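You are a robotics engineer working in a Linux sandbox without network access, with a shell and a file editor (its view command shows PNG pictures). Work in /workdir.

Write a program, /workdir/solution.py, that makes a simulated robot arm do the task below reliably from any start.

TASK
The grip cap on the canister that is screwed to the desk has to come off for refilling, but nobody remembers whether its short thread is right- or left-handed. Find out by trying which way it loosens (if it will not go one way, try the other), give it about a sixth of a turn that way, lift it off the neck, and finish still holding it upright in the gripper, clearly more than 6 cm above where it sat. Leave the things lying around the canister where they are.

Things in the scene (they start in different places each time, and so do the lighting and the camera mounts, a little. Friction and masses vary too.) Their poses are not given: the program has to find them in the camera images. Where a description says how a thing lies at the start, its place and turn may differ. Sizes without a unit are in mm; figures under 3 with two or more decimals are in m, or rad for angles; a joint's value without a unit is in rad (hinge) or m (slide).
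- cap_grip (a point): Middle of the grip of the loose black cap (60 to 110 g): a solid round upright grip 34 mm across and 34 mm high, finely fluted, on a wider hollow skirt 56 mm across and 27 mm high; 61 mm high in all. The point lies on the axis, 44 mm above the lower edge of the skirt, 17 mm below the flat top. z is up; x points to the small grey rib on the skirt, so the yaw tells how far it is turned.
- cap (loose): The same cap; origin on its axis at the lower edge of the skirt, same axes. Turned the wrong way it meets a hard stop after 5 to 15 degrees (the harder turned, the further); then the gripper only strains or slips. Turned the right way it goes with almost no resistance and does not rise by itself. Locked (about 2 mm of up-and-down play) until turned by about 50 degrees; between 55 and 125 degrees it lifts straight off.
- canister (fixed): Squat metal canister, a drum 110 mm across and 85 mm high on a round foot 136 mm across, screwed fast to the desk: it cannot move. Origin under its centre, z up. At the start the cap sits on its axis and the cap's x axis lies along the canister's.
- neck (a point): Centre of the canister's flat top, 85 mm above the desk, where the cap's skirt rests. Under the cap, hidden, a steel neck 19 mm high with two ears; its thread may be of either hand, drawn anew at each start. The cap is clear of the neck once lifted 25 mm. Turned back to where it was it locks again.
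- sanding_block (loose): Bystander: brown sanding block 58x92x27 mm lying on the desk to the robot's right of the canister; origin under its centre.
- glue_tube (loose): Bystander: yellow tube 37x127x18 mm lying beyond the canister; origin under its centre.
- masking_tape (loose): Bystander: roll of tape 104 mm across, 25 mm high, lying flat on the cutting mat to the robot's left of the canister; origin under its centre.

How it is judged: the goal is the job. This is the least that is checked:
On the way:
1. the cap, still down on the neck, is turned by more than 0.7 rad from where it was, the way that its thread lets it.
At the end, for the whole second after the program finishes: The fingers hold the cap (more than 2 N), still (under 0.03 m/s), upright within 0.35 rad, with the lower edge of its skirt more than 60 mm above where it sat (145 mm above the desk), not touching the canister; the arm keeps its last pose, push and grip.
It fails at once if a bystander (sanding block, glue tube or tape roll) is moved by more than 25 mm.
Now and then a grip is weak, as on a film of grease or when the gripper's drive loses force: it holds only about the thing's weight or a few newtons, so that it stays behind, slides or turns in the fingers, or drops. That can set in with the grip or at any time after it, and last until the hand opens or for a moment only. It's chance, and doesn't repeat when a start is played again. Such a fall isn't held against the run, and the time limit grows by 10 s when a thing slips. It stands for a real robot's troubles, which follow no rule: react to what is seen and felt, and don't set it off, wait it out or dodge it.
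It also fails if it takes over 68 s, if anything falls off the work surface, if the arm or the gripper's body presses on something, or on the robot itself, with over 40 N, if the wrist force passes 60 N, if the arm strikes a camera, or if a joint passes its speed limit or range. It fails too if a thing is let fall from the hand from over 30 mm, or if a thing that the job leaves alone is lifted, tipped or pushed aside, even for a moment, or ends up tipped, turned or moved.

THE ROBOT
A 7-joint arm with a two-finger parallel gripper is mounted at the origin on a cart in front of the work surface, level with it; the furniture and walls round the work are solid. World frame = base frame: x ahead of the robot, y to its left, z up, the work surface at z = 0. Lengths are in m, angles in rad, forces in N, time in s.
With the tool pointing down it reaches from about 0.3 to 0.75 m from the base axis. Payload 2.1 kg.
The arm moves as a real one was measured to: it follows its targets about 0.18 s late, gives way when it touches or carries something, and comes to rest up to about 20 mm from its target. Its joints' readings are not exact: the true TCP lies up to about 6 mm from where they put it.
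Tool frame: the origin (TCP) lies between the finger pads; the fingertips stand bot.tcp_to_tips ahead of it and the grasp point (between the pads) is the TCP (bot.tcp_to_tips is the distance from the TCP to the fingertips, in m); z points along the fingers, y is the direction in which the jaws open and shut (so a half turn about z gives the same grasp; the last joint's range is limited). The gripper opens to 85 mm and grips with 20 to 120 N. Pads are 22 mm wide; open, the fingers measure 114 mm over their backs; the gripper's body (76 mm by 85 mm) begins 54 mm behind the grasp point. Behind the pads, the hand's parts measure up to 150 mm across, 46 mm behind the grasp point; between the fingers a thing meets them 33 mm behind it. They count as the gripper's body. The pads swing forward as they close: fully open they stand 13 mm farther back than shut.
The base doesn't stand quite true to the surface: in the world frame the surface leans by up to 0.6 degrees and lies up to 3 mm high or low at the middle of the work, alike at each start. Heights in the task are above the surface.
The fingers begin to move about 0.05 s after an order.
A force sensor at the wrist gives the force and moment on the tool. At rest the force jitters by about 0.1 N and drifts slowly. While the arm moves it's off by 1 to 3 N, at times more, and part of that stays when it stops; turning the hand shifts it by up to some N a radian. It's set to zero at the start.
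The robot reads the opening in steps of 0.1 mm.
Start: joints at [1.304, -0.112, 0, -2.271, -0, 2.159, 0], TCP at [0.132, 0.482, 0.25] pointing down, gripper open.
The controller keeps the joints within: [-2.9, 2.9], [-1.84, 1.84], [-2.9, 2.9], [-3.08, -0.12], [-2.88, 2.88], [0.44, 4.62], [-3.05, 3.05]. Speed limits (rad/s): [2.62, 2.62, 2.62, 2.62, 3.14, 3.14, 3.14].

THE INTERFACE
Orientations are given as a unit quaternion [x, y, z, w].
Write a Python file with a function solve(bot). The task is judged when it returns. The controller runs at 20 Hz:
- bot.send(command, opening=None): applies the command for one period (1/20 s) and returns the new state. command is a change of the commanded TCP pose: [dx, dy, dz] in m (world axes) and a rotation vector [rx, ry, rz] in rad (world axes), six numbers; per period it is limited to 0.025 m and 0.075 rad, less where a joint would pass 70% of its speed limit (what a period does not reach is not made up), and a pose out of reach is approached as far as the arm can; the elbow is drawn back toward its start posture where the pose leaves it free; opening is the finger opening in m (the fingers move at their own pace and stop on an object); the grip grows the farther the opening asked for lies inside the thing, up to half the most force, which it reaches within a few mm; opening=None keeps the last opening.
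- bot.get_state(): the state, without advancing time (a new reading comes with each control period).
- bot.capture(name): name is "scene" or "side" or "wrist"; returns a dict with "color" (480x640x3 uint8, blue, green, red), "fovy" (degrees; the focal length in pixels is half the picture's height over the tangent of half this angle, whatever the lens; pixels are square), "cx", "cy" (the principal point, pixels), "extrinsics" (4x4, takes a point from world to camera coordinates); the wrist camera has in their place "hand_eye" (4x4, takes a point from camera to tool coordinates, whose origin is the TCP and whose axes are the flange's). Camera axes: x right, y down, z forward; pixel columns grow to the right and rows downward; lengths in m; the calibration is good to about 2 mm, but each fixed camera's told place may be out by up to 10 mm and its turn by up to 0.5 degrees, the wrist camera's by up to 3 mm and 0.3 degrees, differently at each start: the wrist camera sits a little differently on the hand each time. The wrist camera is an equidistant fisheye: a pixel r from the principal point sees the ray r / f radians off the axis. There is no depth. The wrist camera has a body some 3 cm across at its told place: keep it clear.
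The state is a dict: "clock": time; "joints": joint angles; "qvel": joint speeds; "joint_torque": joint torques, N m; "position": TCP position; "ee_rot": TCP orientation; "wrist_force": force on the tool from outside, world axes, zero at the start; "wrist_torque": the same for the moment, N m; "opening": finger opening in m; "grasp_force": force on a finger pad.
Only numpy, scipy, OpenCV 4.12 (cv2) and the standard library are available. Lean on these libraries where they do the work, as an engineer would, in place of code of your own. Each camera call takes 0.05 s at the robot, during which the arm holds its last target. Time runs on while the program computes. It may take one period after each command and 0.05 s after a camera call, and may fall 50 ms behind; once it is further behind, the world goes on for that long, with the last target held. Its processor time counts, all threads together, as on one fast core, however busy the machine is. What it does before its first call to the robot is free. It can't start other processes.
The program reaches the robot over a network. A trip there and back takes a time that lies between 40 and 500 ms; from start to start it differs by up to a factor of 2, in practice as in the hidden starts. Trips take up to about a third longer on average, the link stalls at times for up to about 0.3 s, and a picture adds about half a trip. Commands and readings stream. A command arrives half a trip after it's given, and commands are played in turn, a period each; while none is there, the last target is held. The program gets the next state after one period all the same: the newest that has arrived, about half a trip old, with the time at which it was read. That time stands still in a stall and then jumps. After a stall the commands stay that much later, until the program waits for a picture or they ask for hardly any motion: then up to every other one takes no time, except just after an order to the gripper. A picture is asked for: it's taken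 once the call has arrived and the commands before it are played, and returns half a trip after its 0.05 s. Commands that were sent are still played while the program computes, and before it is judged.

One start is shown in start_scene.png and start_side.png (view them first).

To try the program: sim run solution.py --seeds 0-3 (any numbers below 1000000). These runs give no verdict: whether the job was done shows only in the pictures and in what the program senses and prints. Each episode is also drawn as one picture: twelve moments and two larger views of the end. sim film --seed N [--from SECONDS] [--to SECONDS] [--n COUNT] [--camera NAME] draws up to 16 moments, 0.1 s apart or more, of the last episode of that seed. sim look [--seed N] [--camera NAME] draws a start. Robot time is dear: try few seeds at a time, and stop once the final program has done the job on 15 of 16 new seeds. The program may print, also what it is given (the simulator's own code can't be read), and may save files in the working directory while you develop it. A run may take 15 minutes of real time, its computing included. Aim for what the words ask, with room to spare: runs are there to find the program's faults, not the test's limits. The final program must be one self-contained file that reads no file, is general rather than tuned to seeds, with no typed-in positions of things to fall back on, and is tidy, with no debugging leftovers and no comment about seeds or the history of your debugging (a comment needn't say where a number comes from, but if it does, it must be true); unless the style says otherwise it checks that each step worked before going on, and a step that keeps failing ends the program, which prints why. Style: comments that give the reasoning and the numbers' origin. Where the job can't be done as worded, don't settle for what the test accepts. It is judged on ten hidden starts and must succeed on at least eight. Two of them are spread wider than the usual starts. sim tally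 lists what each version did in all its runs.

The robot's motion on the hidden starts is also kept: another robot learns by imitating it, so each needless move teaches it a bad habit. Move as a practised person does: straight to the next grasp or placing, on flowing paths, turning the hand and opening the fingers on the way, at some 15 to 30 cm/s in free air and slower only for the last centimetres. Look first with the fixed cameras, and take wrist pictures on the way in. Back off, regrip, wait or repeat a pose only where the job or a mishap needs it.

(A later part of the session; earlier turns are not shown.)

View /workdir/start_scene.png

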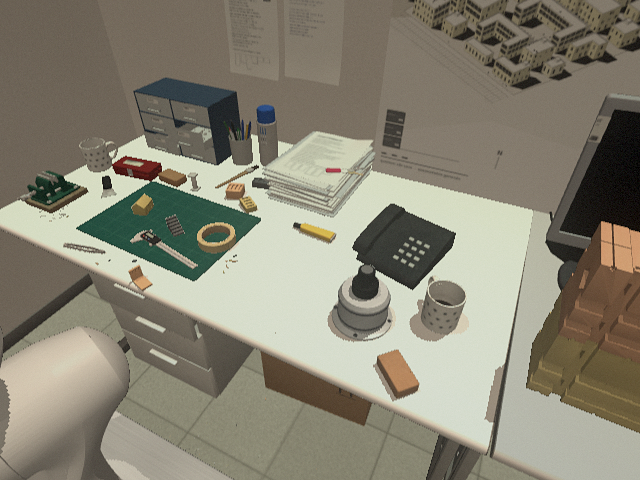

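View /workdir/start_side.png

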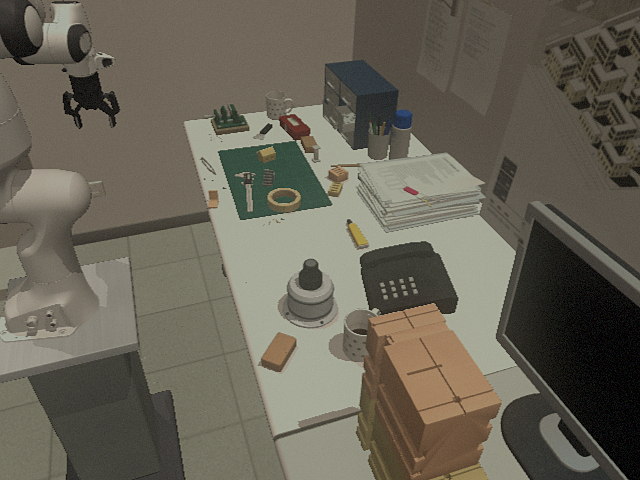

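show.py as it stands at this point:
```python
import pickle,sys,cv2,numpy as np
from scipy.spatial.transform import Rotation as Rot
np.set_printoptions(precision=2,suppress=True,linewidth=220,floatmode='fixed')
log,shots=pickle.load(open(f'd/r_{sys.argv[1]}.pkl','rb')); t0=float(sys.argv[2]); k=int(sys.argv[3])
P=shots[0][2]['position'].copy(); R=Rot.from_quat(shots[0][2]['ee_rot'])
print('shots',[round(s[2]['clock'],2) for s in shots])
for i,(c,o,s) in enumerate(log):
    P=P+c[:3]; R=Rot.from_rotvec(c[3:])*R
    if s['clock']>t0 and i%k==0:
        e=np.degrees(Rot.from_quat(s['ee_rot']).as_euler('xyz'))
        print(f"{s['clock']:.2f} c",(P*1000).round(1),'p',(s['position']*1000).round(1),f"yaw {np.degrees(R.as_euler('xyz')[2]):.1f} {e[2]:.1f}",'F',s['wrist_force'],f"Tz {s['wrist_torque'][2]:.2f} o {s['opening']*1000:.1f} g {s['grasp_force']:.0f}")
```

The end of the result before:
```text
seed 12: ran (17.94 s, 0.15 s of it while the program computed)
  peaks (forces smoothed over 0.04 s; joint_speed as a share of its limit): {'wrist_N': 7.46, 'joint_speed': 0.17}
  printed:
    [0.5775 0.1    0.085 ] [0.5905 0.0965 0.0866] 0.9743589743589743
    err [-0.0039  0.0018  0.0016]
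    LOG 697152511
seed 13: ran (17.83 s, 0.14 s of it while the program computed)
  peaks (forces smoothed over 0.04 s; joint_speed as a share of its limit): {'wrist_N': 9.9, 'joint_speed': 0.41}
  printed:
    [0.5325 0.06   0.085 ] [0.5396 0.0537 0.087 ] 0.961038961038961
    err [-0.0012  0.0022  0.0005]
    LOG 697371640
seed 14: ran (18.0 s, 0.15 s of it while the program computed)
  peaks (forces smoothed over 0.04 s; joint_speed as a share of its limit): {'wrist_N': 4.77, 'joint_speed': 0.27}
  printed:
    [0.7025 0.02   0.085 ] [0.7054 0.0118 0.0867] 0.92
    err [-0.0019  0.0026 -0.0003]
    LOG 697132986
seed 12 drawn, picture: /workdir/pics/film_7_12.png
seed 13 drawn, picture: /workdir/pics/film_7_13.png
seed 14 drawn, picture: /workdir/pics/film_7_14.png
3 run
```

```bash
cd /workdir; python3 show.py 697152511 4 3; python3 show.py 697371640 4 3;  python3 -c "
import pickle,cv2,numpy as np
r=[np.hstack([s[1]['color'][120:440,170:560] for s in pickle.load(open(f'd/r_{t}.pkl','rb'))[1][2:]]) for t in (697152511,697371640,697132986)]
cv2.imwrite('m.png',(255*(np.vstack(r)/255)**.6).astype(np.uint8))"
```

```bash
cd /workdir; python3 show.py 697132986 4 3
```

View /workdir/m.png

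View /workdir/pics/film_7_12.png

```text
shots [0.2, 0.47, 3.91, 5.93, 7.5, 12.5, 16.57]
4.01 c [578.00 100.00 203.30] p [574.00  99.00 201.60] yaw 9.8 9.7 F [-0.21  0.78 -0.02] Tz 0.02 o 85.4 g 0
4.16 c [580.10  99.70 195.30] p [574.10  99.30 201.70] yaw 9.8 9.8 F [-0.34  0.60 -0.13] Tz 0.01 o 80.9 g 0
4.32 c [583.30  99.40 183.30] p [574.00  99.30 201.10] yaw 9.8 9.7 F [-0.27  1.04 -0.11] Tz 0.01 o 65.0 g 0
4.46 c [587.00  99.10 169.50] p [573.20  98.80 197.20] yaw 9.8 9.7 F [-0.48  0.99  0.74] Tz 0.01 o 65.0 g 0
4.61 c [590.50  98.70 156.60] p [573.20  97.60 187.80] yaw 9.8 9.6 F [-0.44  0.69  0.31] Tz 0.02 o 65.0 g 0
4.75 c [593.00  98.50 147.00] p [576.00  97.10 175.00] yaw 9.8 9.4 F [-0.13  0.69 -0.10] Tz 0.00 o 65.0 g 0
4.91 c [594.10  98.40 143.20] p [579.50  96.80 159.90] yaw 9.8 9.3 F [-0.17  0.73 -0.27] Tz 0.01 o 65.0 g 0
5.06 c [594.10  98.40 143.20] p [582.50  96.60 148.50] yaw 9.8 9.2 F [-0.15  0.98 -0.20] Tz 0.00 o 65.0 g 0
5.21 c [594.10  98.40 143.20] p [584.50  96.50 141.70] yaw 9.8 9.2 F [-0.16  0.68 -0.40] Tz 0.01 o 65.0 g 0
5.36 c [594.10  98.40 143.20] p [585.40  97.00 140.50] yaw 9.8 9.1 F [-0.21  0.77  0.10] Tz 0.01 o 65.0 g 0
5.51 c [594.10  98.40 143.20] p [586.40  97.70 141.10] yaw 9.8 9.1 F [-0.15  0.63  0.22] Tz 0.02 o 65.0 g 0
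5.67 c [594.10  98.40 143.20] p [586.70  98.30 141.20] yaw 9.8 9.1 F [-0.08  0.51 -0.20] Tz 0.01 o 65.0 g 0
6.08 c [594.10  98.40 143.20] p [586.60  99.20 140.80] yaw 9.8 9.1 F [-0.04  0.60 -0.05] Tz 0.01 o 65.0 g 0
6.25 c [594.10  98.40 143.20] p [586.70  99.40 140.80] yaw 9.8 9.1 F [-0.12  0.63 -0.01] Tz 0.00 o 51.8 g 0
6.40 c [594.10  98.40 143.20] p [588.80  94.30 142.50] yaw 9.8 9.0 F [-4.23  3.14  2.63] Tz -0.03 o 32.4 g 59
6.54 c [594.10  98.40 143.20] p [588.60  94.90 142.40] yaw 9.8 9.0 F [-3.95 -2.46  5.46] Tz 0.01 o 32.4 g 60
6.70 c [594.10  98.40 143.20] p [588.60  94.80 142.30] yaw 9.8 9.0 F [-3.71 -2.42  5.48] Tz 0.04 o 32.4 g 60
6.85 c [594.10  98.40 143.20] p [588.60  94.80 142.30] yaw 9.8 9.0 F [-3.45 -2.25  5.33] Tz -0.01 o 32.4 g 60
6.99 c [594.10  98.40 143.20] p [588.60  94.70 142.30] yaw 9.8 9.1 F [-0.81 -1.65  3.09] Tz -0.01 o 32.4 g 60
7.15 c [594.10  98.40 143.20] p [588.50  94.90 142.00] yaw 9.8 9.2 F [ 0.01 -1.73  0.63] Tz 0.00 o 33.7 g 9
7.60 c [594.10  98.40 143.20] p [588.30  94.80 141.60] yaw 10.3 9.4 F [ 0.01 -1.78  1.02] Tz 0.01 o 33.7 g 9
7.75 c [594.10  98.40 143.20] p [588.30  94.80 141.60] yaw 12.7 9.4 F [-0.06 -1.73  0.89] Tz 0.01 o 33.7 g 9
7.90 c [594.10  98.40 143.20] p [588.30  94.80 141.50] yaw 16.5 9.5 F [ 0.28 -1.96  0.99] Tz 0.00 o 33.7 g 9
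8.05 c [594.10  98.40 143.20] p [588.20  94.90 141.30] yaw 21.1 11.0 F [ 0.06 -1.83  0.47] Tz -0.00 o 33.7 g 9
8.20 c [594.10  98.40 143.20] p [588.10  94.80 141.10] yaw 25.9 14.2 F [ 0.79 -1.63 -0.09] Tz -0.00 o 33.7 g 9
8.35 c [594.10  98.40 143.20] p [588.20  94.80 141.00] yaw 30.3 18.5 F [ 0.47 -1.61  0.12] Tz 0.00 o 33.7 g 9
8.50 c [594.10  98.40 143.20] p [588.40  94.80 140.90] yaw 33.7 23.1 F [ 0.83 -1.30  0.11] Tz -0.00 o 33.7 g 9
8.65 c [594.10  98.40 143.20] p [588.60  95.00 141.00] yaw 35.5 27.4 F [ 0.79 -1.60  0.03] Tz -0.00 o 33.7 g 9
8.80 c [594.10  98.40 143.20] p [588.90  95.20 141.10] yaw 35.6 31.0 F [ 0.94 -1.42 -0.05] Tz -0.00 o 33.7 g 9
8.95 c [594.10  98.40 143.20] p [589.10  95.30 141.20] yaw 35.6 33.2 F [ 0.81 -1.71 -0.11] Tz 0.00 o 33.7 g 9
9.08 c [594.10  98.40 143.20] p [589.20  95.40 141.20] yaw 35.6 33.9 F [ 1.23 -1.44  0.07] Tz 0.01 o 33.7 g 9
9.24 c [594.10  98.40 143.20] p [589.20  95.40 141.20] yaw 35.6 34.1 F [ 1.01 -1.57  0.10] Tz -0.00 o 33.7 g 9
9.39 c [594.10  98.40 143.20] p [589.20  95.40 141.20] yaw 35.6 34.2 F [ 1.07 -1.54  0.24] Tz -0.00 o 33.7 g 9
9.55 c [594.10  98.40 143.20] p [589.20  95.40 141.20] yaw 35.9 34.2 F [ 1.10 -1.64  0.22] Tz 0.00 o 33.7 g 9
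9.70 c [594.10  98.40 143.20] p [589.20  95.40 141.20] yaw 37.5 34.2 F [ 1.13 -1.59  0.11] Tz -0.00 o 33.7 g 9
9.84 c [594.10  98.40 143.20] p [589.20  95.50 141.20] yaw 40.1 34.4 F [ 1.05 -1.53  0.17] Tz -0.00 o 33.7 g 9
10.00 c [594.10  98.40 143.20] p [589.30  95.50 141.30] yaw 43.6 35.6 F [ 1.05 -1.45  0.19] Tz -0.00 o 33.7 g 9
10.15 c [594.10  98.40 143.20] p [589.40  95.70 141.40] yaw 47.7 37.8 F [ 0.91 -1.26 -0.10] Tz -0.00 o 33.7 g 9
10.29 c [594.10  98.40 143.20] p [589.50  95.90 141.50] yaw 52.3 40.7 F [ 1.42 -1.47 -0.71] Tz -0.01 o 33.7 g 9
10.45 c [594.10  98.40 143.20] p [589.70  96.20 141.60] yaw 57.1 44.7 F [ 1.05 -1.21 -0.17] Tz 0.01 o 33.7 g 9
10.61 c [594.10  98.40 143.20] p [589.80  96.60 141.80] yaw 61.9 49.4 F [ 0.98 -1.03  0.02] Tz -0.00 o 33.7 g 9
10.73 c [594.10  98.40 143.20] p [589.90  96.90 141.90] yaw 66.5 53.3 F [ 1.00 -1.50  0.14] Tz 0.00 o 33.7 g 9
10.90 c [594.10  98.40 143.20] p [590.00  97.50 142.10] yaw 70.6 58.6 F [ 0.95 -0.72 -0.13] Tz -0.00 o 33.7 g 9
11.05 c [594.10  98.40 143.20] p [590.00  98.00 142.20] yaw 74.1 63.2 F [ 1.69 -0.79 -0.06] Tz -0.01 o 33.7 g 9
11.19 c [594.10  98.40 143.20] p [589.90  98.50 142.30] yaw 76.7 67.3 F [ 1.47 -1.11 -0.35] Tz 0.00 o 33.7 g 9
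11.35 c [594.10  98.40 143.20] p [589.80  99.10 142.30] yaw 78.3 71.2 F [ 0.94 -0.32  0.00] Tz 0.01 o 33.7 g 9
11.48 c [594.10  98.40 143.20] p [589.80  99.50 142.40] yaw 78.6 73.9 F [ 0.85 -0.49  0.26] Tz -0.00 o 33.7 g 8
11.65 c [594.10  98.40 143.20] p [589.70  99.90 142.40] yaw 78.6 76.1 F [ 1.03 -0.15  0.21] Tz -0.01 o 33.7 g 8
11.80 c [594.10  98.40 143.20] p [589.70 100.00 142.40] yaw 78.6 77.0 F [0.59 0.05 0.39] Tz -0.01 o 33.7 g 8
11.95 c [594.10  98.40 143.20] p [589.70 100.00 142.40] yaw 78.6 77.2 F [ 0.54 -0.11  0.35] Tz -0.01 o 33.7 g 9
12.10 c [594.10  98.40 143.20] p [589.70 100.00 142.40] yaw 78.6 77.2 F [ 0.62 -0.36  0.62] Tz -0.01 o 33.7 g 9
12.54 c [594.10  98.40 143.30] p [589.70 100.00 142.40] yaw 78.6 77.3 F [ 0.69 -0.17  0.61] Tz -0.01 o 33.7 g 9
12.70 c [594.10  98.40 144.40] p [589.70 100.00 142.40] yaw 78.6 77.3 F [ 0.63 -0.21  0.40] Tz -0.01 o 33.7 g 9
12.85 c [594.10  98.40 146.60] p [589.70 100.00 142.40] yaw 78.6 77.3 F [ 0.48 -0.11  0.47] Tz -0.01 o 33.7 g 9
13.00 c [594.10  98.40 149.90] p [589.70 100.00 142.40] yaw 78.6 77.3 F [ 0.61 -0.07  0.18] Tz -0.01 o 33.7 g 9
13.15 c [594.10  98.40 154.10] p [589.80 100.00 142.50] yaw 78.6 77.4 F [ 0.28  0.11 -0.30] Tz -0.00 o 33.6 g 9
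13.28 c [594.10  98.40 159.00] p [590.10 100.00 142.70] yaw 78.6 77.4 F [-0.29  0.10 -0.56] Tz -0.00 o 33.6 g 9
13.46 c [594.10  98.40 164.60] p [590.90 100.20 143.60] yaw 78.6 77.4 F [-1.39  0.23 -0.90] Tz 0.01 o 33.6 g 9
13.61 c [594.10  98.40 170.70] p [591.10 100.50 145.70] yaw 78.6 77.4 F [-0.82  0.26 -0.95] Tz -0.00 o 33.6 g 9
13.75 c [594.10  98.40 177.10] p [591.40 100.80 150.10] yaw 78.6 77.5 F [-0.82  0.03 -0.68] Tz -0.00 o 33.6 g 9
13.90 c [594.10  98.40 183.70] p [591.70 101.00 156.50] yaw 78.6 77.5 F [-1.16  0.12 -0.34] Tz 0.01 o 33.5 g 9
14.06 c [594.10  98.40 190.50] p [592.30 100.80 164.00] yaw 78.6 77.5 F [-0.30 -0.04 -0.52] Tz 0.01 o 33.1 g 9
14.21 c [594.10  98.40 197.20] p [591.30 102.20 170.90] yaw 78.6 77.7 F [-0.53  0.40 -0.74] Tz 0.01 o 24.1 g 0
14.36 c [594.10  98.40 203.70] p [592.90 102.30 178.90] yaw 78.6 77.7 F [-0.40 -0.36 -0.14] Tz 0.00 o 20.0 g 0
14.50 c [594.10  98.40 209.90] p [594.00 100.50 185.70] yaw 78.6 77.6 F [-0.55  0.16  0.04] Tz 0.01 o 20.0 g 0
14.64 c [594.10  98.40 215.60] p [594.40  99.80 191.80] yaw 78.6 77.6 F [-0.17  0.44  0.05] Tz 0.00 o 20.0 g 0
14.80 c [594.10  98.40 220.80] p [594.50  99.90 198.30] yaw 78.6 77.6 F [-0.34  0.24  0.22] Tz -0.00 o 20.0 g 0
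14.95 c [594.10  98.40 225.30] p [594.50 100.00 204.30] yaw 78.6 77.6 F [-0.29 -0.31 -0.12] Tz 0.01 o 20.0 g 0
15.09 c [594.10  98.40 228.90] p [594.60  99.90 209.60] yaw 78.6 77.6 F [-0.44 -0.12 -0.02] Tz 0.01 o 20.0 g 0
15.25 c [594.10  98.40 231.50] p [594.60  99.80 214.70] yaw 78.6 77.6 F [-0.60 -0.07 -0.43] Tz 0.01 o 20.0 g 0
15.40 c [594.10  98.40 232.90] p [594.70  99.70 218.60] yaw 78.6 77.6 F [-0.11  0.21 -0.26] Tz -0.01 o 20.0 g 0
15.54 c [594.10  98.40 233.20] p [594.70  99.70 221.60] yaw 78.6 77.6 F [-0.21  0.16  0.13] Tz 0.00 o 20.0 g 0
15.70 c [594.10  98.40 233.20] p [594.80  99.60 223.70] yaw 78.6 77.6 F [-0.36  0.12  0.12] Tz 0.00 o 20.0 g 0
15.84 c [594.10  98.40 233.20] p [594.90  99.60 224.50] yaw 78.6 77.6 F [-0.59  0.09  0.01] Tz 0.00 o 20.0 g 0
16.00 c [594.10  98.40 233.20] p [594.90  99.60 224.60] yaw 78.6 77.6 F [-0.47  0.18 -0.01] Tz 0.01 o 20.0 g 0
16.15 c [594.10  98.40 233.20] p [594.90  99.50 224.50] yaw 78.6 77.6 F [-0.37  0.09  0.02] Tz 0.01 o 20.0 g 0
shots [0.19, 0.44, 3.6, 5.62, 7.24, 12.24, 16.47]
4.06 c [538.10  58.30 178.50] p [526.20  59.00 201.10] yaw 6.4 6.0 F [0.89 0.86 0.35] Tz -0.02 o 65.0 g 0
4.20 c [541.00  57.40 164.50] p [527.00  58.50 195.60] yaw 6.4 5.8 F [0.66 1.43 0.10] Tz -0.03 o 65.0 g 0
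4.36 c [543.60  56.70 152.30] p [530.00  57.80 183.90] yaw 6.4 5.7 F [0.59 1.21 0.32] Tz -0.03 o 65.0 g 0
4.52 c [545.20  56.10 144.30] p [533.30  57.00 169.00] yaw 6.4 5.7 F [1.23 0.87 0.14] Tz -0.03 o 65.0 g 0
4.66 c [545.60  56.00 142.60] p [535.60  56.10 155.60] yaw 6.4 5.7 F [ 1.01  1.37 -0.67] Tz -0.03 o 65.0 g 0
4.82 c [545.60  56.00 142.60] p [537.10  55.10 144.50] yaw 6.4 5.7 F [ 1.08  0.80 -0.06] Tz -0.03 o 65.0 g 0
4.96 c [545.60  56.00 142.60] p [537.30  54.90 140.20] yaw 6.4 5.7 F [ 1.19  1.08 -0.13] Tz -0.04 o 65.0 g 0
5.11 c [545.60  56.00 142.60] p [537.70  55.30 140.20] yaw 6.4 5.7 F [1.00 1.03 0.16] Tz -0.03 o 65.0 g 0
5.26 c [545.60  56.00 142.60] p [538.20  55.70 140.40] yaw 6.4 5.7 F [0.92 1.14 0.15] Tz -0.03 o 65.0 g 0
5.67 c [545.60  56.00 142.60] p [538.30  56.40 140.20] yaw 6.4 5.7 F [1.08 1.01 0.00] Tz -0.02 o 65.0 g 0
5.83 c [545.60  56.00 142.60] p [538.40  56.50 140.10] yaw 6.4 5.7 F [1.20 1.13 0.06] Tz -0.02 o 63.6 g 0
5.97 c [545.60  56.00 142.60] p [538.40  56.70 140.20] yaw 6.4 5.7 F [-1.27 -9.49 13.45] Tz -0.00 o 41.9 g 8
6.12 c [545.60  56.00 142.60] p [540.20  52.40 141.90] yaw 6.4 5.5 F [-2.94 -2.29  4.35] Tz -0.01 o 32.4 g 60
6.28 c [545.60  56.00 142.60] p [540.20  52.40 141.80] yaw 6.4 5.5 F [-3.02 -1.39  6.00] Tz -0.00 o 32.4 g 60
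6.41 c [545.60  56.00 142.60] p [540.10  52.40 141.80] yaw 6.4 5.4 F [-2.56 -1.41  5.82] Tz 0.01 o 32.4 g 60
6.58 c [545.60  56.00 142.60] p [540.10  52.30 141.80] yaw 6.4 5.4 F [-2.55 -1.76  5.68] Tz 0.01 o 32.4 g 60
6.72 c [545.60  56.00 142.60] p [540.10  52.30 141.70] yaw 6.4 5.4 F [-2.65 -2.04  5.75] Tz 0.02 o 32.4 g 60
6.78 c [545.60  56.00 142.60] p [540.10  52.20 141.70] yaw 6.4 5.4 F [-2.69 -1.95  5.71] Tz 0.01 o 32.4 g 60
7.42 c [545.60  56.00 142.60] p [540.10  52.20 141.70] yaw 7.5 5.4 F [-2.54 -2.09  5.67] Tz -0.02 o 32.4 g 60
7.56 c [545.60  56.00 142.60] p [540.10  52.20 141.70] yaw 10.5 5.4 F [-2.83 -2.27  5.65] Tz -0.04 o 32.4 g 60
7.72 c [545.60  56.00 142.60] p [540.10  52.30 141.70] yaw 14.6 6.1 F [-3.37 -2.15  5.98] Tz -0.08 o 32.4 g 60
7.87 c [545.60  56.00 142.60] p [540.10  52.30 141.70] yaw 19.3 8.5 F [-3.70 -1.66  5.89] Tz -0.08 o 32.4 g 60
8.00 c [545.60  56.00 142.60] p [540.10  52.20 141.60] yaw 24.1 11.7 F [-2.70 -2.70  5.50] Tz -0.16 o 32.4 g 60
8.17 c [545.60  56.00 142.60] p [540.10  51.60 141.60] yaw 28.2 15.7 F [-2.64 -2.08  5.39] Tz -0.97 o 32.4 g 60
8.32 c [545.60  56.00 142.60] p [540.10  51.30 141.60] yaw 31.1 18.6 F [-3.96 -1.39  6.09] Tz -1.87 o 32.4 g 60
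8.47 c [545.60  56.00 142.60] p [540.70  51.70 142.00] yaw 32.2 21.9 F [-1.14 -3.31  4.40] Tz -1.68 o 32.4 g 61
8.62 c [545.60  56.00 142.60] p [541.10  51.20 142.60] yaw 32.2 24.2 F [-2.67 -1.78  6.00] Tz -2.14 o 32.4 g 61
8.78 c [545.60  56.00 142.60] p [541.10  51.00 142.90] yaw 32.2 25.2 F [-3.61 -2.35  6.48] Tz -2.13 o 32.4 g 61
8.92 c [545.60  56.00 142.60] p [541.70  50.20 143.50] yaw 32.2 26.8 F [ 0.30 -4.06  3.70] Tz -0.21 o 32.4 g 61
9.07 c [545.60  56.00 142.60] p [542.30  48.90 143.80] yaw 32.2 28.9 F [-0.14 -3.93  5.68] Tz -0.43 o 32.4 g 61
9.22 c [545.60  56.00 142.60] p [542.30  48.60 143.90] yaw 32.2 29.2 F [-2.08 -4.35  6.99] Tz -0.55 o 32.4 g 61
9.37 c [545.60  56.00 142.60] p [542.30  48.60 143.90] yaw 30.7 29.2 F [-2.25 -4.25  6.74] Tz -0.55 o 32.4 g 61
9.52 c [545.60  56.00 142.60] p [542.30  48.60 143.90] yaw 26.5 29.2 F [-2.27 -4.27  6.92] Tz -0.54 o 32.4 g 61
9.65 c [545.60  56.00 142.60] p [542.30  48.50 143.90] yaw 20.0 29.2 F [-2.11 -3.27  6.75] Tz -0.51 o 32.4 g 61
9.82 c [545.60  56.00 142.60] p [542.10  48.50 143.80] yaw 11.8 27.4 F [-2.52 -4.87  7.05] Tz 0.32 o 32.4 g 61
9.96 c [545.60  56.00 142.60] p [542.10  48.60 143.80] yaw 2.3 23.1 F [ 3.50 -2.41  0.75] Tz 0.47 o 32.4 g 60
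10.12 c [545.60  56.00 142.60] p [542.10  49.40 143.70] yaw -8.0 15.6 F [ 2.78 -3.26  0.67] Tz 0.35 o 32.4 g 61
10.27 c [545.60  56.00 142.60] p [542.00  49.90 143.60] yaw -18.6 6.5 F [-2.58 -3.27  2.81] Tz 0.35 o 32.4 g 61
10.41 c [545.60  56.00 142.60] p [541.70  49.50 143.60] yaw -29.0 -3.1 F [-3.64 -3.89  3.21] Tz 0.09 o 32.4 g 61
10.57 c [545.60  56.00 142.60] p [541.50  48.80 143.50] yaw -38.9 -14.1 F [-4.41 -3.55  5.36] Tz 0.38 o 32.4 g 61
10.70 c [545.60  56.00 142.60] p [541.40  48.50 143.50] yaw -47.6 -23.5 F [-3.92 -4.00  7.96] Tz 0.17 o 32.4 g 61
10.87 c [545.60  56.00 142.60] p [541.80  48.40 143.60] yaw -54.7 -34.6 F [-2.09 -3.50  4.39] Tz 0.16 o 32.4 g 61
11.02 c [545.60  56.00 142.60] p [542.00  49.70 143.90] yaw -59.7 -43.6 F [ 1.37 -0.81  3.26] Tz -0.01 o 32.4 g 61
11.17 c [545.60  56.00 142.60] p [542.10  51.60 144.20] yaw -62.2 -50.9 F [-0.86 -3.45  4.48] Tz 0.06 o 32.4 g 61
11.32 c [545.60  56.00 142.60] p [542.20  50.20 144.20] yaw -62.3 -56.4 F [-0.33 -2.31  2.81] Tz 0.01 o 32.4 g 61
11.47 c [545.60  56.00 142.60] p [542.00  50.00 144.10] yaw -62.3 -59.7 F [-0.78 -2.42  4.11] Tz 0.02 o 32.4 g 61
11.62 c [545.60  56.00 142.60] p [542.00  50.00 144.10] yaw -62.3 -60.9 F [-1.04 -2.72  4.32] Tz 0.03 o 32.4 g 61
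11.76 c [545.60  56.00 142.60] p [542.00  50.00 144.10] yaw -62.3 -61.2 F [-1.03 -2.67  4.32] Tz 0.03 o 32.4 g 61
11.93 c [545.60  56.00 142.60] p [542.00  50.00 144.10] yaw -62.3 -61.3 F [-0.93 -3.00  4.34] Tz 0.03 o 32.4 g 61
12.35 c [545.60  56.00 142.90] p [541.90  50.00 144.10] yaw -62.3 -61.3 F [-0.91 -2.85  4.60] Tz 0.03 o 32.4 g 61
12.50 c [545.60  56.00 144.30] p [541.90  50.00 144.10] yaw -62.3 -61.3 F [-0.90 -3.03  4.77] Tz 0.03 o 32.4 g 61
12.64 c [545.60  56.00 146.90] p [541.90  50.00 144.10] yaw -62.3 -61.4 F [-1.00 -3.05  5.34] Tz 0.03 o 32.4 g 61
12.80 c [545.60  56.00 150.50] p [541.90  50.00 144.10] yaw -62.3 -61.4 F [-0.84 -3.09  5.26] Tz 0.03 o 32.4 g 61
12.95 c [545.60  56.00 155.00] p [541.90  50.00 144.10] yaw -62.3 -61.4 F [-0.34 -2.92  3.63] Tz 0.01 o 32.4 g 61
13.09 c [545.60  56.00 160.10] p [541.80  50.10 144.20] yaw -62.3 -61.4 F [ 0.41 -2.90  1.56] Tz 0.00 o 32.4 g 61
13.24 c [545.60  56.00 165.90] p [541.50  50.80 144.60] yaw -62.3 -61.5 F [ 0.60 -1.81 -0.66] Tz -0.03 o 32.4 g 61
13.40 c [545.60  56.00 172.10] p [540.60  53.00 146.20] yaw -62.3 -61.5 F [ 1.12 -2.54 -2.24] Tz -0.05 o 32.4 g 60
13.51 c [545.60  56.00 178.60] p [540.70  52.80 148.70] yaw -62.3 -61.5 F [ 0.51 -2.01 -1.96] Tz -0.06 o 32.4 g 60
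13.51 c [545.60  56.00 185.30] p [540.70  52.80 148.70] yaw -62.3 -61.5 F [ 0.51 -2.01 -1.96] Tz -0.06 o 32.4 g 60
13.83 c [545.60  56.00 192.10] p [544.00  55.50 162.80] yaw -62.3 -61.5 F [ 2.66  0.25 -0.47] Tz -0.07 o 32.4 g 61
13.98 c [545.60  56.00 198.70] p [545.10  58.00 166.20] yaw -62.3 -61.4 F [ 2.03  0.64 -0.89] Tz -0.06 o 32.4 g 61
14.15 c [545.60  56.00 205.10] p [545.20  58.60 170.50] yaw -62.3 -61.4 F [ 2.24  0.63 -1.37] Tz -0.07 o 32.4 g 61
14.30 c [545.60  56.00 211.20] p [545.50  58.50 177.10] yaw -62.3 -61.4 F [ 2.07  0.37 -1.36] Tz -0.07 o 32.4 g 61
14.45 c [545.60  56.00 216.80] p [545.70  58.60 184.60] yaw -62.3 -61.4 F [ 2.56  0.50 -1.08] Tz -0.07 o 32.4 g 61
14.60 c [545.60  56.00 221.70] p [545.60  58.80 191.50] yaw -62.3 -61.4 F [ 2.92  0.24 -1.56] Tz -0.07 o 32.4 g 61
14.75 c [545.60  56.00 225.90] p [545.60  59.00 197.80] yaw -62.3 -61.4 F [ 1.99  0.54 -0.84] Tz -0.06 o 32.4 g 61
14.90 c [545.60  56.00 229.20] p [545.70  59.10 203.60] yaw -62.3 -61.4 F [ 1.92  0.58 -1.03] Tz -0.06 o 32.4 g 61
15.05 c [545.60  56.00 231.40] p [545.70  59.10 208.80] yaw -62.3 -61.4 F [ 2.24  0.36 -0.81] Tz -0.07 o 32.4 g 61
15.20 c [545.60  56.00 232.50] p [545.80  59.10 213.40] yaw -62.3 -61.4 F [ 1.97  0.51 -1.39] Tz -0.07 o 32.4 g 61
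15.35 c [545.60  56.00 232.60] p [545.80  59.20 217.20] yaw -62.3 -61.4 F [ 2.09  0.63 -0.63] Tz -0.07 o 32.4 g 61
15.49 c [545.60  56.00 232.60] p [545.90  59.20 219.90] yaw -62.3 -61.4 F [ 2.13  0.68 -0.92] Tz -0.07 o 32.4 g 61
15.65 c [545.60  56.00 232.60] p [545.90  59.20 221.70] yaw -62.3 -61.4 F [ 1.96  0.27 -1.13] Tz -0.07 o 32.4 g 61
15.80 c [545.60  56.00 232.60] p [545.90  59.20 222.20] yaw -62.3 -61.4 F [ 2.27  0.55 -1.07] Tz -0.07 o 32.4 g 61
15.95 c [545.60  56.00 232.60] p [545.90  59.20 222.20] yaw -62.3 -61.4 F [ 2.14  0.58 -1.06] Tz -0.07 o 32.4 g 61
```

```text
shots [0.17, 0.4, 4.2, 6.18, 7.7, 12.65, 16.62]
4.31 c [702.70  19.80 203.30] p [699.10  21.00 201.00] yaw 1.6 2.7 F [-0.07  0.29  0.04] Tz -0.00 o 85.4 g 0
4.45 c [703.60  18.70 195.50] p [699.40  21.60 201.30] yaw 1.6 2.6 F [-0.02  0.37  0.10] Tz -0.00 o 76.6 g 0
4.60 c [704.90  17.20 183.60] p [699.10  22.60 200.00] yaw 1.6 2.6 F [-0.37  0.43  0.64] Tz -0.00 o 65.0 g 0
4.75 c [706.40  15.40 170.00] p [698.00  21.90 194.70] yaw 1.6 2.6 F [0.06 0.49 0.66] Tz -0.01 o 65.0 g 0
4.90 c [707.80  13.80 157.30] p [697.70  20.00 184.50] yaw 1.6 2.5 F [-0.46  0.53  0.38] Tz -0.01 o 65.0 g 0
5.05 c [708.80  12.50 147.80] p [699.70  18.00 171.00] yaw 1.6 2.5 F [ 0.01 -0.00 -0.53] Tz -0.01 o 65.0 g 0
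5.19 c [709.30  12.00 144.10] p [701.60  16.30 157.60] yaw 1.6 2.5 F [ 0.02 -0.12 -0.06] Tz -0.00 o 65.0 g 0
5.35 c [709.30  12.00 144.10] p [702.80  14.90 146.20] yaw 1.6 2.5 F [ 0.17 -0.08 -0.55] Tz 0.00 o 65.0 g 0
5.50 c [709.30  12.00 144.10] p [703.20  14.30 141.00] yaw 1.6 2.5 F [-0.16  0.11 -0.35] Tz -0.00 o 65.0 g 0
5.65 c [709.30  12.00 144.10] p [703.40  14.30 140.40] yaw 1.6 2.5 F [-0.09  0.18 -0.33] Tz 0.00 o 65.0 g 0
5.80 c [709.30  12.00 144.10] p [703.50  14.40 139.90] yaw 1.6 2.5 F [ 0.02  0.09 -0.08] Tz -0.00 o 65.0 g 0
5.96 c [709.30  12.00 144.10] p [703.50  14.40 139.40] yaw 1.6 2.5 F [ 0.01  0.27 -0.11] Tz 0.00 o 65.0 g 0
6.35 c [709.30  12.00 144.10] p [703.60  14.30 138.70] yaw 1.6 2.5 F [0.03 0.29 0.19] Tz -0.00 o 65.0 g 0
6.49 c [709.30  12.00 144.10] p [703.70  14.40 138.80] yaw 1.6 2.5 F [ 0.00  0.28 -0.09] Tz 0.00 o 46.9 g 0
6.64 c [709.30  12.00 144.10] p [704.50   9.70 140.00] yaw 1.6 2.5 F [-1.73 -0.17  1.88] Tz 0.01 o 32.5 g 60
6.79 c [709.30  12.00 144.10] p [704.50   9.90 139.90] yaw 1.6 2.5 F [-0.88 -0.90  1.62] Tz 0.02 o 32.5 g 60
6.94 c [709.30  12.00 144.10] p [704.50  10.00 139.80] yaw 1.6 2.5 F [-0.50 -1.07  0.17] Tz 0.01 o 33.8 g 5
7.08 c [709.30  12.00 144.10] p [704.40  10.10 139.60] yaw 1.6 2.5 F [-0.15 -1.12  0.24] Tz 0.02 o 33.8 g 4
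7.23 c [709.30  12.00 144.10] p [704.40  10.10 139.40] yaw 1.6 2.5 F [-0.16 -1.11  0.33] Tz 0.01 o 33.8 g 4
7.38 c [709.30  12.00 144.10] p [704.40  10.10 139.20] yaw 1.6 2.5 F [-0.16 -1.13  0.48] Tz 0.01 o 33.8 g 4
7.81 c [709.30  12.00 144.10] p [704.40  10.20 139.00] yaw 2.1 2.5 F [-0.18 -1.09  0.21] Tz 0.02 o 33.8 g 4
7.95 c [709.30  12.00 144.10] p [704.40  10.20 139.00] yaw 4.5 2.5 F [-0.21 -1.17  0.28] Tz 0.01 o 33.8 g 4
8.11 c [709.30  12.00 144.10] p [704.40  10.20 138.90] yaw 8.3 2.7 F [-0.07 -1.27  0.15] Tz 0.00 o 33.8 g 4
8.25 c [709.30  12.00 144.10] p [704.40  10.30 138.70] yaw 12.9 3.7 F [ 0.04 -1.42 -0.14] Tz 0.02 o 33.8 g 3
8.40 c [709.30  12.00 144.10] p [704.40  10.50 138.40] yaw 17.7 6.9 F [-0.26 -1.34  0.26] Tz 0.01 o 33.8 g 4
8.55 c [709.30  12.00 144.10] p [704.50  10.80 138.30] yaw 22.1 11.1 F [ 0.31 -1.27 -0.42] Tz 0.01 o 33.8 g 5
8.70 c [709.30  12.00 144.10] p [704.70  11.10 138.30] yaw 25.5 15.8 F [ 0.39 -1.05  0.41] Tz 0.01 o 33.8 g 5
8.85 c [709.30  12.00 144.10] p [704.80  11.30 138.40] yaw 27.3 20.1 F [ 0.19 -1.03 -0.19] Tz 0.01 o 33.8 g 5
9.00 c [709.30  12.00 144.10] p [704.90  11.70 138.50] yaw 27.4 23.4 F [ 0.46 -1.12 -0.30] Tz -0.00 o 33.8 g 4
9.14 c [709.30  12.00 144.10] p [705.00  11.80 138.60] yaw 27.4 25.3 F [ 0.51 -1.15 -0.40] Tz -0.00 o 33.8 g 4
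9.30 c [709.30  12.00 144.10] p [705.10  11.90 138.60] yaw 27.4 25.9 F [ 0.29 -1.06  0.10] Tz 0.00 o 34.0 g 4
9.45 c [709.30  12.00 144.10] p [705.10  11.90 138.60] yaw 27.4 26.1 F [ 0.36 -0.96 -0.05] Tz 0.00 o 34.0 g 4
9.60 c [709.30  12.00 144.10] p [705.10  11.90 138.60] yaw 27.4 26.1 F [ 0.23 -0.92  0.09] Tz -0.00 o 34.0 g 4
9.75 c [709.30  12.00 144.10] p [705.10  11.90 138.60] yaw 27.7 26.1 F [ 0.36 -1.06 -0.01] Tz 0.00 o 34.0 g 4
9.89 c [709.30  12.00 144.10] p [705.10  11.90 138.70] yaw 29.3 26.1 F [ 0.28 -0.76 -0.14] Tz 0.01 o 34.0 g 4
10.05 c [709.30  12.00 144.10] p [705.10  11.90 138.70] yaw 31.9 26.5 F [ 0.38 -0.74 -0.13] Tz -0.00 o 34.0 g 4
10.20 c [709.30  12.00 144.10] p [705.20  12.10 138.70] yaw 35.4 27.9 F [ 0.31 -0.75 -0.38] Tz 0.00 o 34.0 g 4
10.35 c [709.30  12.00 144.10] p [705.20  12.30 138.80] yaw 39.5 30.3 F [ 0.39 -1.06 -0.41] Tz 0.00 o 34.0 g 4
10.49 c [709.30  12.00 144.10] p [705.20  12.60 138.80] yaw 44.1 33.4 F [ 0.43 -1.09 -0.17] Tz -0.00 o 34.0 g 4
10.65 c [709.30  12.00 144.10] p [705.30  12.90 138.90] yaw 48.9 37.6 F [ 0.42 -0.40  0.04] Tz -0.01 o 34.0 g 4
10.81 c [709.30  12.00 144.10] p [705.30  13.20 139.00] yaw 53.7 42.3 F [ 0.51 -0.43 -0.16] Tz -0.00 o 33.8 g 4
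10.95 c [709.30  12.00 144.10] p [705.30  13.70 139.10] yaw 58.3 46.7 F [0.60 0.12 0.13] Tz -0.01 o 33.8 g 4
11.10 c [709.30  12.00 144.10] p [705.40  14.30 139.20] yaw 62.4 51.5 F [ 0.29 -0.42  0.09] Tz -0.00 o 33.8 g 4
11.25 c [709.30  12.00 144.10] p [705.40  14.90 139.40] yaw 65.9 56.1 F [ 0.29 -0.23 -0.20] Tz -0.00 o 33.8 g 4
11.40 c [709.30  12.00 144.10] p [705.50  15.30 139.60] yaw 68.5 60.3 F [-0.09  0.15 -0.04] Tz -0.01 o 33.8 g 4
11.55 c [709.30  12.00 144.10] p [705.50  15.60 139.70] yaw 70.1 63.8 F [-0.77 -0.01 -0.10] Tz -0.00 o 33.8 g 4
11.70 c [709.30  12.00 144.10] p [705.50  16.30 139.70] yaw 70.4 66.6 F [-0.41  0.53 -0.13] Tz -0.02 o 33.8 g 4
11.86 c [709.30  12.00 144.10] p [705.50  16.60 139.70] yaw 70.4 68.3 F [-1.13  0.74 -0.25] Tz -0.01 o 33.8 g 4
12.00 c [709.30  12.00 144.10] p [705.50  16.60 139.70] yaw 70.4 68.9 F [-1.60  0.71 -0.12] Tz -0.02 o 33.8 g 4
12.15 c [709.30  12.00 144.10] p [705.50  16.60 139.70] yaw 70.4 69.1 F [-1.73  0.81 -0.06] Tz -0.01 o 33.8 g 4
12.30 c [709.30  12.00 144.10] p [705.50  16.60 139.70] yaw 70.4 69.2 F [-1.59  0.81 -0.02] Tz -0.02 o 33.8 g 4
12.69 c [709.30  12.00 144.20] p [705.50  16.60 139.70] yaw 70.4 69.3 F [-1.82  0.67  0.05] Tz -0.02 o 33.8 g 4
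12.84 c [709.30  12.00 145.30] p [705.50  16.60 139.70] yaw 70.4 69.3 F [-1.79  0.93 -0.21] Tz -0.01 o 33.8 g 4
13.00 c [709.30  12.00 147.50] p [705.50  16.60 139.70] yaw 70.4 69.3 F [-1.80  0.91  0.12] Tz -0.02 o 33.8 g 4
13.15 c [709.30  12.00 150.80] p [705.50  16.40 139.70] yaw 70.4 69.3 F [-2.13  1.31  0.12] Tz -0.02 o 33.8 g 4
13.30 c [709.30  12.00 155.00] p [705.50  16.40 139.70] yaw 70.4 69.4 F [-2.06  1.12 -0.05] Tz -0.02 o 33.8 g 5
13.44 c [709.30  12.00 159.90] p [705.50  16.20 140.10] yaw 70.4 69.4 F [-2.06  0.80 -0.56] Tz -0.02 o 33.8 g 4
13.59 c [709.30  12.00 165.50] p [705.30  15.60 142.70] yaw 70.4 69.5 F [-1.88  0.92 -0.74] Tz -0.01 o 33.8 g 4
13.75 c [709.30  12.00 171.50] p [705.40  14.90 148.20] yaw 70.4 69.5 F [-1.90  0.35 -0.55] Tz -0.01 o 33.8 g 4
13.89 c [709.30  12.00 178.00] p [705.90  14.30 154.20] yaw 70.4 69.5 F [-1.51  0.31 -0.46] Tz -0.01 o 33.8 g 4
14.05 c [709.30  12.00 184.60] p [706.90  13.60 161.30] yaw 70.4 69.5 F [-0.64  0.74 -0.42] Tz -0.01 o 33.7 g 3
14.20 c [709.30  12.00 191.40] p [707.70  13.00 168.00] yaw 70.4 69.5 F [-0.48  0.30 -0.67] Tz -0.01 o 33.1 g 4
14.35 c [709.30  12.00 198.10] p [705.20  15.00 174.30] yaw 70.4 69.5 F [-0.20  0.55 -0.48] Tz -0.00 o 20.0 g 0
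14.50 c [709.30  12.00 204.60] p [708.80  13.60 182.20] yaw 70.4 69.5 F [-0.37  0.47 -0.20] Tz -0.01 o 20.0 g 0
14.65 c [709.30  12.00 210.80] p [709.70  12.10 188.90] yaw 70.4 69.5 F [-0.05 -0.45  0.01] Tz -0.00 o 20.0 g 0
14.80 c [709.30  12.00 216.50] p [709.90  11.70 195.30] yaw 70.4 69.5 F [-0.18  0.09 -0.63] Tz 0.00 o 20.0 g 0
14.95 c [709.30  12.00 221.70] p [710.00  12.00 201.50] yaw 70.4 69.5 F [-0.40  0.16  0.34] Tz -0.00 o 20.0 g 0
15.09 c [709.30  12.00 226.10] p [710.00  12.10 207.10] yaw 70.4 69.5 F [ 0.46 -0.13  0.20] Tz -0.00 o 20.0 g 0
15.25 c [709.30  12.00 229.70] p [710.10  12.10 212.70] yaw 70.4 69.5 F [-0.01  0.13 -0.08] Tz -0.00 o 20.0 g 0
15.39 c [709.30  12.00 232.30] p [710.10  12.00 217.00] yaw 70.4 69.5 F [-0.03 -0.03 -0.48] Tz 0.00 o 20.0 g 0
15.55 c [709.30  12.00 233.80] p [710.20  12.00 220.90] yaw 70.4 69.5 F [ 0.09 -0.29 -0.01] Tz -0.00 o 20.0 g 0
15.70 c [709.30  12.00 234.10] p [710.30  12.00 223.60] yaw 70.4 69.5 F [-0.07 -0.01 -0.06] Tz -0.00 o 20.0 g 0
15.85 c [709.30  12.00 234.10] p [710.40  12.00 225.20] yaw 70.4 69.5 F [-0.16  0.22 -0.11] Tz 0.01 o 20.0 g 0
16.00 c [709.30  12.00 234.10] p [710.40  12.00 225.70] yaw 70.4 69.5 F [-0.42  0.31 -0.20] Tz -0.01 o 20.0 g 0
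16.15 c [709.30  12.00 234.10] p [710.40  12.00 225.70] yaw 70.4 69.5 F [-0.26  0.31 -0.17] Tz -0.00 o 20.0 g 0
16.29 c [709.30  12.00 234.10] p [710.40  12.00 225.60] yaw 70.4 69.5 F [-0.22  0.20 -0.19] Tz -0.00 o 20.0 g 0
```

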